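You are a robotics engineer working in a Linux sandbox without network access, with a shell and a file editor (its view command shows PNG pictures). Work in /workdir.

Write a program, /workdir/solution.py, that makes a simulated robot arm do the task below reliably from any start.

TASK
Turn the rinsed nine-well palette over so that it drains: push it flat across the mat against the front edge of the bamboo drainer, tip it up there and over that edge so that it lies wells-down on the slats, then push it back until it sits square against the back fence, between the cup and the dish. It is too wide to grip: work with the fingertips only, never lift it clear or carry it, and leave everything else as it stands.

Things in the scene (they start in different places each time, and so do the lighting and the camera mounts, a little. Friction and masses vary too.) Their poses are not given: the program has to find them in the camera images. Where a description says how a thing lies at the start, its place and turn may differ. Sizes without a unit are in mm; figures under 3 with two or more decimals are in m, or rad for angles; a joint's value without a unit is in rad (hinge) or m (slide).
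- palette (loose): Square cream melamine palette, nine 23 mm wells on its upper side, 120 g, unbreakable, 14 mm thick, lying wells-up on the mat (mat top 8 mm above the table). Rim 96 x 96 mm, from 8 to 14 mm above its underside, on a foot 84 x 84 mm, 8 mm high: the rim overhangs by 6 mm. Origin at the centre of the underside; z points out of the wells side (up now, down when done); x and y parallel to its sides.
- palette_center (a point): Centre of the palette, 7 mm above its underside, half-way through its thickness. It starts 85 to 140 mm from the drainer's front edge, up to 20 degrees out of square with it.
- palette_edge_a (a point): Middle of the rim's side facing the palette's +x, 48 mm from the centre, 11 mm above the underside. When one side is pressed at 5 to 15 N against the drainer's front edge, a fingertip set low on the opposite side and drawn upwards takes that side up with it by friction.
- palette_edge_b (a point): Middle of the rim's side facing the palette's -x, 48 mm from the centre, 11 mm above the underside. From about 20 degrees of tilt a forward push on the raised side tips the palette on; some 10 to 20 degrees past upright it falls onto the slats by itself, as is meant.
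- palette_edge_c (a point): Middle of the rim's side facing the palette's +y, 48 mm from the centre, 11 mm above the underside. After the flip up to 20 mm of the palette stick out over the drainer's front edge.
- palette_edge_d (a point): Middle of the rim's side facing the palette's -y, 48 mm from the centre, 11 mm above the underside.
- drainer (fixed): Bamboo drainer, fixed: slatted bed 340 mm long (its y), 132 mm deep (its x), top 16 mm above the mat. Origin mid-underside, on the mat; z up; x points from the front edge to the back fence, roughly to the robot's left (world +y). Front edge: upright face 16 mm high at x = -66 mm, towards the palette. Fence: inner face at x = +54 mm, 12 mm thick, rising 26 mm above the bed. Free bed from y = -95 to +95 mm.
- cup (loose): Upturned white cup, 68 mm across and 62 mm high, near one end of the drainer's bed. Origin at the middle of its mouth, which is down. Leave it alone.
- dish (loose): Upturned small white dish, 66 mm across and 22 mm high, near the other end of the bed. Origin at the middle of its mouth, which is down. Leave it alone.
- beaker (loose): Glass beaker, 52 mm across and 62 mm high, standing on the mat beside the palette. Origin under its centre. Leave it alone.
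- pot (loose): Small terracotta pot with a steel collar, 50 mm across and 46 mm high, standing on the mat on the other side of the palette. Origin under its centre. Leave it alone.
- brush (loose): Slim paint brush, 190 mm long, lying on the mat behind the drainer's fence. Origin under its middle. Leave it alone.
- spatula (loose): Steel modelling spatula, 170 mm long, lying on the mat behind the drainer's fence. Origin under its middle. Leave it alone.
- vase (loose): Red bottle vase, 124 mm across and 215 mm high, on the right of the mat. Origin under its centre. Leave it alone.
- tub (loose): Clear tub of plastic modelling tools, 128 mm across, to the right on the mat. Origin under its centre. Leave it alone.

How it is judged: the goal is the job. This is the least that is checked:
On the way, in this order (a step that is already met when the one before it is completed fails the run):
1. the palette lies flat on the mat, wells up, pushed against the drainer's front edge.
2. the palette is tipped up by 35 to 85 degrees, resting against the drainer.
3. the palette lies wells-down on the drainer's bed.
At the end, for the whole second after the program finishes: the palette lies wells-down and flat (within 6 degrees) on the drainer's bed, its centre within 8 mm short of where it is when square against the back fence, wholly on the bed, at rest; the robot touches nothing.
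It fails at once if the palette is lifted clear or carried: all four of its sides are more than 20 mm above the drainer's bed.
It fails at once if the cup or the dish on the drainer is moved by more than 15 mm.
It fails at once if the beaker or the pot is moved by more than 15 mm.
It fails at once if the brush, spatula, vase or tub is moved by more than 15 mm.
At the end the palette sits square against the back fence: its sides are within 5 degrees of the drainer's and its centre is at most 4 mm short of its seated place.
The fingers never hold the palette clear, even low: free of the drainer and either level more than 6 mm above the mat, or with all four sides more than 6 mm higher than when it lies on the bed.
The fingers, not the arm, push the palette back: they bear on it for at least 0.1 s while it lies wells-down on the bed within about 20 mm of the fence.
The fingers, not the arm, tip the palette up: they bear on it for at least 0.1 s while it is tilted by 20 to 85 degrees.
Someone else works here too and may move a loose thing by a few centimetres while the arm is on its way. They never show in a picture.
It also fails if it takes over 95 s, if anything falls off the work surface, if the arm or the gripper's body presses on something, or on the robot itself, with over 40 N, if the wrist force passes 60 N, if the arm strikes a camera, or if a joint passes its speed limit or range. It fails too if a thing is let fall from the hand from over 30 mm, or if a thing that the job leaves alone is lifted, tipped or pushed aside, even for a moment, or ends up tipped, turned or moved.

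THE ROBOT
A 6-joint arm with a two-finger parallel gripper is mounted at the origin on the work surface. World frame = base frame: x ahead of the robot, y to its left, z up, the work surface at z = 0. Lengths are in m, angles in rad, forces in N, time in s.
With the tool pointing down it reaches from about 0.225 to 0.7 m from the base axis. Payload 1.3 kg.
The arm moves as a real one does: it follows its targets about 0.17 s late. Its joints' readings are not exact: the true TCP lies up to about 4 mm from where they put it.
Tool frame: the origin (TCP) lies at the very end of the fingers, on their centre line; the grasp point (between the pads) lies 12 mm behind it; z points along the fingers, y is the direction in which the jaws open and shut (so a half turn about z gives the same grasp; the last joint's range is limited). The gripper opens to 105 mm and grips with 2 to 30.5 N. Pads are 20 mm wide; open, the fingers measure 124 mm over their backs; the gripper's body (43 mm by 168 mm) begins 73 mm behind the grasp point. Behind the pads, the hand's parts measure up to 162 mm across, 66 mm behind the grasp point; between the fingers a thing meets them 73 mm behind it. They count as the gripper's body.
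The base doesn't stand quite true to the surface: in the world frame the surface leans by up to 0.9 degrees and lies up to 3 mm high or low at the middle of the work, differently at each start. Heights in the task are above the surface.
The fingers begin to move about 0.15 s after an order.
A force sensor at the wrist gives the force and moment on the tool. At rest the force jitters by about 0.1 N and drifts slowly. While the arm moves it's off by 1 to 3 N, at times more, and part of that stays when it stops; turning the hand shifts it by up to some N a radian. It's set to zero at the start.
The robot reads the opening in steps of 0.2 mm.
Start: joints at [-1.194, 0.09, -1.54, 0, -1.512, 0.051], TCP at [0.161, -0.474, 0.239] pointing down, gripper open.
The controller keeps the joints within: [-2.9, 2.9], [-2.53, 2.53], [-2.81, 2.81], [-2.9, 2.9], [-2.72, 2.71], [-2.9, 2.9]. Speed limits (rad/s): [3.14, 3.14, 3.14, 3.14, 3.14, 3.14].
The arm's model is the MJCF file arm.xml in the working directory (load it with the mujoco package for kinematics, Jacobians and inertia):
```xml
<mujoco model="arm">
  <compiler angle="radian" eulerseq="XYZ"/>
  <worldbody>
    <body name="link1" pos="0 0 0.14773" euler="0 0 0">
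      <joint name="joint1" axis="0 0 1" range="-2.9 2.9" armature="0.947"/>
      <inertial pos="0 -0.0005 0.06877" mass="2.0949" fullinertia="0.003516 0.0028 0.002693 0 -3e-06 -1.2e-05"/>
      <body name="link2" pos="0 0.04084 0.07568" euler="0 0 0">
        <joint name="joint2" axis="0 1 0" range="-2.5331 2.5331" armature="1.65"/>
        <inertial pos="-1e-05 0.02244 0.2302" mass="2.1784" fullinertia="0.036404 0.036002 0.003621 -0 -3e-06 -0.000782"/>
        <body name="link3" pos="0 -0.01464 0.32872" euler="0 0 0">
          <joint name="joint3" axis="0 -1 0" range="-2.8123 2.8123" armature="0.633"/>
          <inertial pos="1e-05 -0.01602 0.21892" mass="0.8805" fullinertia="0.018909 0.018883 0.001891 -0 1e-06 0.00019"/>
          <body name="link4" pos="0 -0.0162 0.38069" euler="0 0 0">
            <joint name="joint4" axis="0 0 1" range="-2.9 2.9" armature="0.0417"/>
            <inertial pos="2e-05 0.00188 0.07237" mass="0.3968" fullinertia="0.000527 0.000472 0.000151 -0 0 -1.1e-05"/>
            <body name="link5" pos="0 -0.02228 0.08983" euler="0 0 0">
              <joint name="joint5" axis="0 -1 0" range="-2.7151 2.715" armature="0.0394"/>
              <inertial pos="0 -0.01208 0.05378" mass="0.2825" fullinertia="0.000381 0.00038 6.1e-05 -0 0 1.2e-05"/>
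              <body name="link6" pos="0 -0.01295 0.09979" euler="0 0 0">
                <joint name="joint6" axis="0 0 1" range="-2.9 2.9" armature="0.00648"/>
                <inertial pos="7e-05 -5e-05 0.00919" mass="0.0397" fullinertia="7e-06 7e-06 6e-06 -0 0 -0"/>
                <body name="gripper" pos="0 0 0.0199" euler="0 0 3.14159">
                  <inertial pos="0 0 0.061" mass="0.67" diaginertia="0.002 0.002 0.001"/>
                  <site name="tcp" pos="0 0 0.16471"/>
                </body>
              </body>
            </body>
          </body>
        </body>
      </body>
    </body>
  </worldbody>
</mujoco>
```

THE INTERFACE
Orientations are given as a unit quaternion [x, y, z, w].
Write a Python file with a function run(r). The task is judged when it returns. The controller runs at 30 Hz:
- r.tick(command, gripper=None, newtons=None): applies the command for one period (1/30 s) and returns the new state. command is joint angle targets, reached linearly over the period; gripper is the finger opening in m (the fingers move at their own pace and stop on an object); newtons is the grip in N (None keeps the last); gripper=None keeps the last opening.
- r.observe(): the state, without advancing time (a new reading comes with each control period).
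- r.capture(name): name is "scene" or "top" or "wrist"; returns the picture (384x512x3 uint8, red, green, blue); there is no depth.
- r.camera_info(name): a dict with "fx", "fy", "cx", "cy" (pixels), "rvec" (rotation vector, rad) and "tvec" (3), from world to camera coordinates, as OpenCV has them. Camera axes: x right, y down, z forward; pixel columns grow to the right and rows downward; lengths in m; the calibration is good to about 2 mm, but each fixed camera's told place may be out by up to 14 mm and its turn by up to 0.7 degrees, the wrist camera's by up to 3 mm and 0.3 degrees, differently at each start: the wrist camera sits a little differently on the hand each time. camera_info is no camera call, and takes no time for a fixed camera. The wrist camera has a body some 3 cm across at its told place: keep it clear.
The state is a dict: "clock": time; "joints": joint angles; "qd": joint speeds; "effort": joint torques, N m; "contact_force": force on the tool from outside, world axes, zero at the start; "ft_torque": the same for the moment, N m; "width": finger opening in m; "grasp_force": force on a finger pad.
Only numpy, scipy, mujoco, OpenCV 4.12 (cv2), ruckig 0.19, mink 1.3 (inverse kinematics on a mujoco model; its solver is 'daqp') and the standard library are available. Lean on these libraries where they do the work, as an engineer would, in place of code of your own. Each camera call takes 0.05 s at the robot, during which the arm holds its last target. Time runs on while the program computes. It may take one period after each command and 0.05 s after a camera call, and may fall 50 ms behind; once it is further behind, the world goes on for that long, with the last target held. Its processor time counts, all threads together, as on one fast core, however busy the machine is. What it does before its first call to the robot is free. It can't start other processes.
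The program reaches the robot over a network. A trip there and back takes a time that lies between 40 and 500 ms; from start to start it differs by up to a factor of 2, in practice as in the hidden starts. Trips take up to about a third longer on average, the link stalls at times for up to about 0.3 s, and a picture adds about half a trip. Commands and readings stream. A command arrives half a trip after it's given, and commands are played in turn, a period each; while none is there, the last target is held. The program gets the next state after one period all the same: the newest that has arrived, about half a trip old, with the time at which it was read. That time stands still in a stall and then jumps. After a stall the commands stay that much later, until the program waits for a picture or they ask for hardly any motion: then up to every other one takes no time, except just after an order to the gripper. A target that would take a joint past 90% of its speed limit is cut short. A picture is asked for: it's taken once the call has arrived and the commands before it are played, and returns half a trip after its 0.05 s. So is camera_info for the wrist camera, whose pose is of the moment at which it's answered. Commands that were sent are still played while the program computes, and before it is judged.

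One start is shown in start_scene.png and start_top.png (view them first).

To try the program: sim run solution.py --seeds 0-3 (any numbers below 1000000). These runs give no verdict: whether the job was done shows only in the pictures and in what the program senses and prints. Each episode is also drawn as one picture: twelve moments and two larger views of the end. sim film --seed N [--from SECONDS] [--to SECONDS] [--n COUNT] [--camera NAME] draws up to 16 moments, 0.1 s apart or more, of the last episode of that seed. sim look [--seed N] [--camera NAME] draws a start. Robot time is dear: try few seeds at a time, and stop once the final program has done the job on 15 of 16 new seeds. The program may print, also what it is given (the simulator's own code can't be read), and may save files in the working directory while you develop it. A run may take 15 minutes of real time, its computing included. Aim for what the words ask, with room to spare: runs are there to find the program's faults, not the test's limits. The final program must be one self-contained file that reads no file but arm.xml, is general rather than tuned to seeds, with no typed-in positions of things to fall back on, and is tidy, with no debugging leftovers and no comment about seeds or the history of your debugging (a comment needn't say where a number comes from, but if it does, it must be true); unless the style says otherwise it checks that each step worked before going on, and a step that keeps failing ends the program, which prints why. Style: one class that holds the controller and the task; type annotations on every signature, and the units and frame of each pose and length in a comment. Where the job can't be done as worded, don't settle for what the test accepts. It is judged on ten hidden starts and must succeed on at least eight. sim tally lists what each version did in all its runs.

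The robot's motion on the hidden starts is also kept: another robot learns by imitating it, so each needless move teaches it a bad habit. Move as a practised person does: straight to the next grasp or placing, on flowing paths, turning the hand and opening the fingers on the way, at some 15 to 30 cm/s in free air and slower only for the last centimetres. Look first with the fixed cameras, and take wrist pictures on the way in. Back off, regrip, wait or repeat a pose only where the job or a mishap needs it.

View /workdir/start_scene.png

View /workdir/start_top.png

```bash
cd /workdir; ls -la; cat arm.xml | head -50; sim --help; sim run --help; sim film --help; sim look --help; nproc
```

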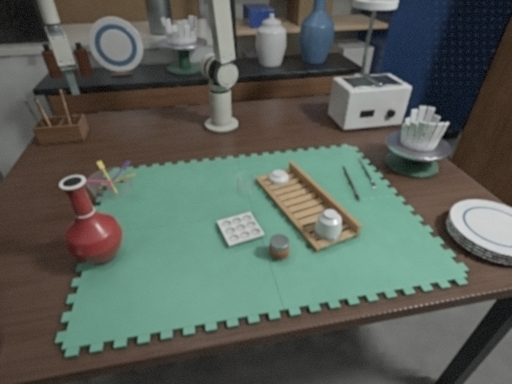

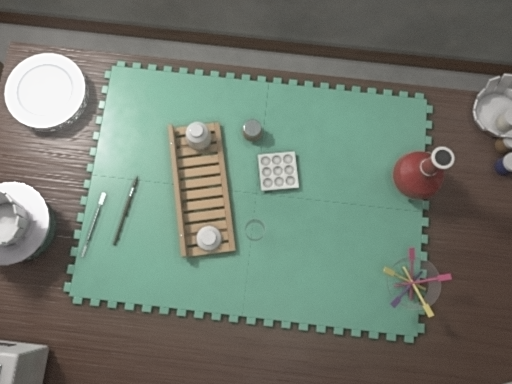

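```text
total 528
drwxr-xr-x  3 agent agent   4096 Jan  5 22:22 .
drwxr-xr-x 23 root  root    4096 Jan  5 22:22 ..
-rw-r--r--  1 agent agent   2062 Jan  1  1970 arm.xml
drwxr-xr-x  2 agent agent   4096 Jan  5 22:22 pics
-rw-r--r--  1 agent agent 270002 Jan  1  1970 start_scene.png
-rw-r--r--  1 agent agent 250671 Jan  1  1970 start_top.png
<mujoco model="arm">
  <compiler angle="radian" eulerseq="XYZ"/>
  <worldbody>
    <body name="link1" pos="0 0 0.14773" euler="0 0 0">
      <joint name="joint1" axis="0 0 1" range="-2.9 2.9" armature="0.947"/>
      <inertial pos="0 -0.0005 0.06877" mass="2.0949" fullinertia="0.003516 0.0028 0.002693 0 -3e-06 -1.2e-05"/>
      <body name="link2" pos="0 0.04084 0.07568" euler="0 0 0">
        <joint name="joint2" axis="0 1 0" range="-2.5331 2.5331" armature="1.65"/>
        <inertial pos="-1e-05 0.02244 0.2302" mass="2.1784" fullinertia="0.036404 0.036002 0.003621 -0 -3e-06 -0.000782"/>
        <body name="link3" pos="0 -0.01464 0.32872" euler="0 0 0">
          <joint name="joint3" axis="0 -1 0" range="-2.8123 2.8123" armature="0.633"/>
          <inertial pos="1e-05 -0.01602 0.21892" mass="0.8805" fullinertia="0.018909 0.018883 0.001891 -0 1e-06 0.00019"/>
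          <body name="link4" pos="0 -0.0162 0.38069" euler="0 0 0">
            <joint name="joint4" axis="0 0 1" range="-2.9 2.9" armature="0.0417"/>
            <inertial pos="2e-05 0.00188 0.07237" mass="0.3968" fullinertia="0.000527 0.000472 0.000151 -0 0 -1.1e-05"/>
            <body name="link5" pos="0 -0.02228 0.08983" euler="0 0 0">
              <joint name="joint5" axis="0 -1 0" range="-2.7151 2.715" armature="0.0394"/>
              <inertial pos="0 -0.01208 0.05378" mass="0.2825" fullinertia="0.000381 0.00038 6.1e-05 -0 0 1.2e-05"/>
              <body name="link6" pos="0 -0.01295 0.09979" euler="0 0 0">
                <joint name="joint6" axis="0 0 1" range="-2.9 2.9" armature="0.00648"/>
                <inertial pos="7e-05 -5e-05 0.00919" mass="0.0397" fullinertia="7e-06 7e-06 6e-06 -0 0 -0"/>
                <body name="gripper" pos="0 0 0.0199" euler="0 0 3.14159">
                  <inertial pos="0 0 0.061" mass="0.67" diaginertia="0.002 0.002 0.001"/>
                  <site name="tcp" pos="0 0 0.16471"/>
                </body>
              </body>
            </body>
          </body>
        </body>
      </body>
    </body>
  </worldbody>
</mujoco>usage: sim [-h] {run,look,film,tally} ...

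positional arguments:
  {run,look,film,tally}

options:
  -h, --help            show this help message and exit
usage: sim run [-h] [--seeds SEEDS] [--film] program

positional arguments:
  program

options:
  -h, --help     show this help message and exit
  --seeds SEEDS
  --film
usage: sim film [-h] [--seed SEED] [--from START] [--to STOP] [--n N]
                [--camera CAMERA]

options:
  -h, --help       show this help message and exit
  --seed SEED
  --from START
  --to STOP
  --n N
  --camera CAMERA
usage: sim look [-h] [--seed SEED] [--camera CAMERA]

options:
  -h, --help       show this help message and exit
  --seed SEED
  --camera CAMERA
4
```

```bash
cd /workdir; mkdir -p data; cat > probe0.py <<'E'
import numpy as np, cv2, pickle, time, glob
def run(r):
    d={}
    for n in ("top","scene","wrist"):
        t=r.observe()['clock']
        d[n]=(r.capture(n),r.camera_info(n))
        print(n,t,r.observe()['clock'],d[n][1])
    d['s']=r.observe()
    print(d['s'])
    pickle.dump(d,open('data/p0_%d.pkl'%(int(d['top'][0].sum())),'wb'))
    print(int(d['top'][0].sum()))
E
sim run probe0.py --seeds 0-3; ls data pics; sim look --seed 5 --camera top
```

```text
seed 0: ran (2.07 s)
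  peaks (forces smoothed over 0.04 s; joint_speed as a share of its limit): {'wrist_N': 0.01, 'joint_speed': 0.0}
  printed:
    top 0.0 0.175 {'fx': 467.3147155330527, 'fy': 467.3147155330527, 'cx': 251.2271280485052, 'cy': 196.21347232680026, 'rvec': array([ 2.06794693, -2.13369782,  0.22500217]), 'tvec': array([0.03004563, 0.58139591, 1.06962333])}
    scene 0.175 0.3833 {'fx': 329.00661792902946, 'fy': 329.00661792902946, 'cx': 252.3566492757443, 'cy': 197.16988017689022, 'rvec': array([ 1.81770235,  1.48534854, -0.69124796]), 'tvec': array([-0.14554983, -0.30139476,  1.40521292])}
    wrist 0.3833 0.725 {'fx': 298.3280800262741, 'fy': 298.3280800262741, 'cx': 250.38962533181498, 'cy': 190.55317145564544, 'rvec': array([-0.50074382,  3.03185231,  0.40006589]), 'tvec': array([-0.02538458,  0.44958612,  0.51674348])}
    {'clock': 0.725, 'joints': array([-1.19349917e+00,  9.09401544e-02, -1.53970370e+00,  1.16120532e-04,
           -1.51150610e+00,  5.05007836e-02]), 'qd': array([-0.00199926, -0.00319249, -0.00135565,  0.00124963, -0.00010442,
           -0.00084463]), 'effort': array([ -0.06708055, -13.03292591,  10.2182501 ,  -0.34614936,
             0.01492335,   0.03094217]), 'contact_force': array([-0.00900256, -0.09335525, -0.05044173]), 'ft_torque': array([ 0.00301958,  0.01059878, -0.00453787]), 'grasp_force': 0.0, 'width': 0.105138}
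    67099762
seed 1: ran (1.92 s)
  peaks (forces smoothed over 0.04 s; joint_speed as a share of its limit): {'wrist_N': 0.02, 'joint_speed': 0.0}
  printed:
    top 0.0 0.125 {'fx': 467.3147155330527, 'fy': 467.3147155330527, 'cx': 251.2271280485052, 'cy': 196.21347232680026, 'rvec': array([ 2.05971723, -2.14421815,  0.2194163 ]), 'tvec': array([0.05996055, 0.56675732, 1.08923777])}
    scene 0.125 0.3167 {'fx': 329.00661792902946, 'fy': 329.00661792902946, 'cx': 252.3566492757443, 'cy': 197.16988017689022, 'rvec': array([ 1.81548677,  1.42700812, -0.70724806]), 'tvec': array([-0.17223416, -0.29911267,  1.39150239])}
    wrist 0.3167 0.575 {'fx': 298.3280800262741, 'fy': 298.3280800262741, 'cx': 250.38962533181498, 'cy': 190.55317145564544, 'rvec': array([-0.50056044,  3.03098147,  0.40328507]), 'tvec': array([-0.025447  ,  0.4484099 ,  0.51649245])}
    {'clock': 0.575, 'joints': array([-1.19350956e+00,  9.09441976e-02, -1.54188954e+00,  1.10689263e-04,
           -1.51150332e+00,  5.04984295e-02]), 'qd': array([-0.00227408, -0.00197329,  0.00023321, -0.00282777, -0.00132614,
            0.00339963]), 'effort': array([ 1.15834110e-01, -1.30749162e+01,  8.23957622e+00, -3.04869392e-01,
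            2.06162386e-03, -3.50026371e-03]), 'contact_force': array([0.02666068, 0.01067515, 0.09565163]), 'ft_torque': array([-0.01503129, -0.00919651,  0.00987628]), 'grasp_force': 0.0, 'width': 0.105138}
    66300957
seed 2: ran (2.11 s)
  peaks (forces smoothed over 0.04 s; joint_speed as a share of its limit): {'wrist_N': 0.01, 'joint_speed': 0.0}
  printed:
    top 0.0 0.1583 {'fx': 467.3147155330527, 'fy': 467.3147155330527, 'cx': 251.2271280485052, 'cy': 196.21347232680026, 'rvec': array([ 1.99177386, -2.20147009,  0.24559804]), 'tvec': array([0.07463275, 0.58198345, 1.09141935])}
    scene 0.1583 0.4 {'fx': 329.00661792902946, 'fy': 329.00661792902946, 'cx': 252.3566492757443, 'cy': 197.16988017689022, 'rvec': array([ 1.81966533,  1.49347048, -0.71737112]), 'tvec': array([-0.13079081, -0.32437278,  1.40351156])}
    wrist 0.4 0.75 {'fx': 298.3280800262741, 'fy': 298.3280800262741, 'cx': 250.38962533181498, 'cy': 190.55317145564544, 'rvec': array([-0.5007478 ,  3.03185013,  0.40007443]), 'tvec': array([-0.02538106,  0.44958443,  0.51674296])}
    {'clock': 0.75, 'joints': array([-1.19349502e+00,  9.09453560e-02, -1.53970347e+00,  1.17551306e-04,
           -1.51150708e+00,  5.04993132e-02]), 'qd': array([ 0.0004179 , -0.0026484 ,  0.0010603 , -0.00140929,  0.00079894,
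            0.00071764]), 'effort': array([-0.08038522, -9.14114265, 10.21630536, -0.35259839,  0.02522853,
            0.03591333]), 'contact_force': array([ 0.05937931, -0.06591559, -0.02296634]), 'ft_torque': array([ 0.01915952,  0.00650253, -0.01174021]), 'grasp_force': 0.0, 'width': 0.105138}
    60622659
seed 3: ran (2.15 s)
  peaks (forces smoothed over 0.04 s; joint_speed as a share of its limit): {'wrist_N': 0.02, 'joint_speed': 0.0}
  printed:
    top 0.0 0.175 {'fx': 467.3147155330527, 'fy': 467.3147155330527, 'cx': 251.2271280485052, 'cy': 196.21347232680026, 'rvec': array([ 2.13123708, -2.08322419,  0.21369599]), 'tvec': array([0.02087103, 0.55975043, 1.09822721])}
    scene 0.175 0.4083 {'fx': 329.00661792902946, 'fy': 329.00661792902946, 'cx': 252.3566492757443, 'cy': 197.16988017689022, 'rvec': array([ 1.83840439,  1.49387658, -0.70121417]), 'tvec': array([-0.13333326, -0.33763992,  1.39998317])}
    wrist 0.4083 0.775 {'fx': 298.3280800262741, 'fy': 298.3280800262741, 'cx': 250.38962533181498, 'cy': 190.55317145564544, 'rvec': array([-0.50075822,  3.03185242,  0.40007509]), 'tvec': array([-0.02538053,  0.4495867 ,  0.51674163])}
    {'clock': 0.775, 'joints': array([-1.19348835e+00,  9.09498419e-02, -1.53970377e+00,  1.23249010e-04,
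           -1.51150238e+00,  5.05011617e-02]), 'qd': array([ 0.00060436, -0.00054841, -0.003572  ,  0.00101809,  0.00128258,
            0.00269593]), 'effort': array([-1.40324286e-01, -9.33763541e+00,  1.01866067e+01, -3.36758834e-01,
           -5.72759009e-03,  4.81401636e-02]), 'contact_force': array([-0.10338712, -0.01394613, -0.00095056]), 'ft_torque': array([-0.00478821,  0.00687587, -0.01496228]), 'grasp_force': 0.0, 'width': 0.105138}
    67838702
4 run
data:
p0_60622659.pkl
p0_66300957.pkl
p0_67099762.pkl
p0_67838702.pkl

pics:
picture: /workdir/pics/look_1.png
```

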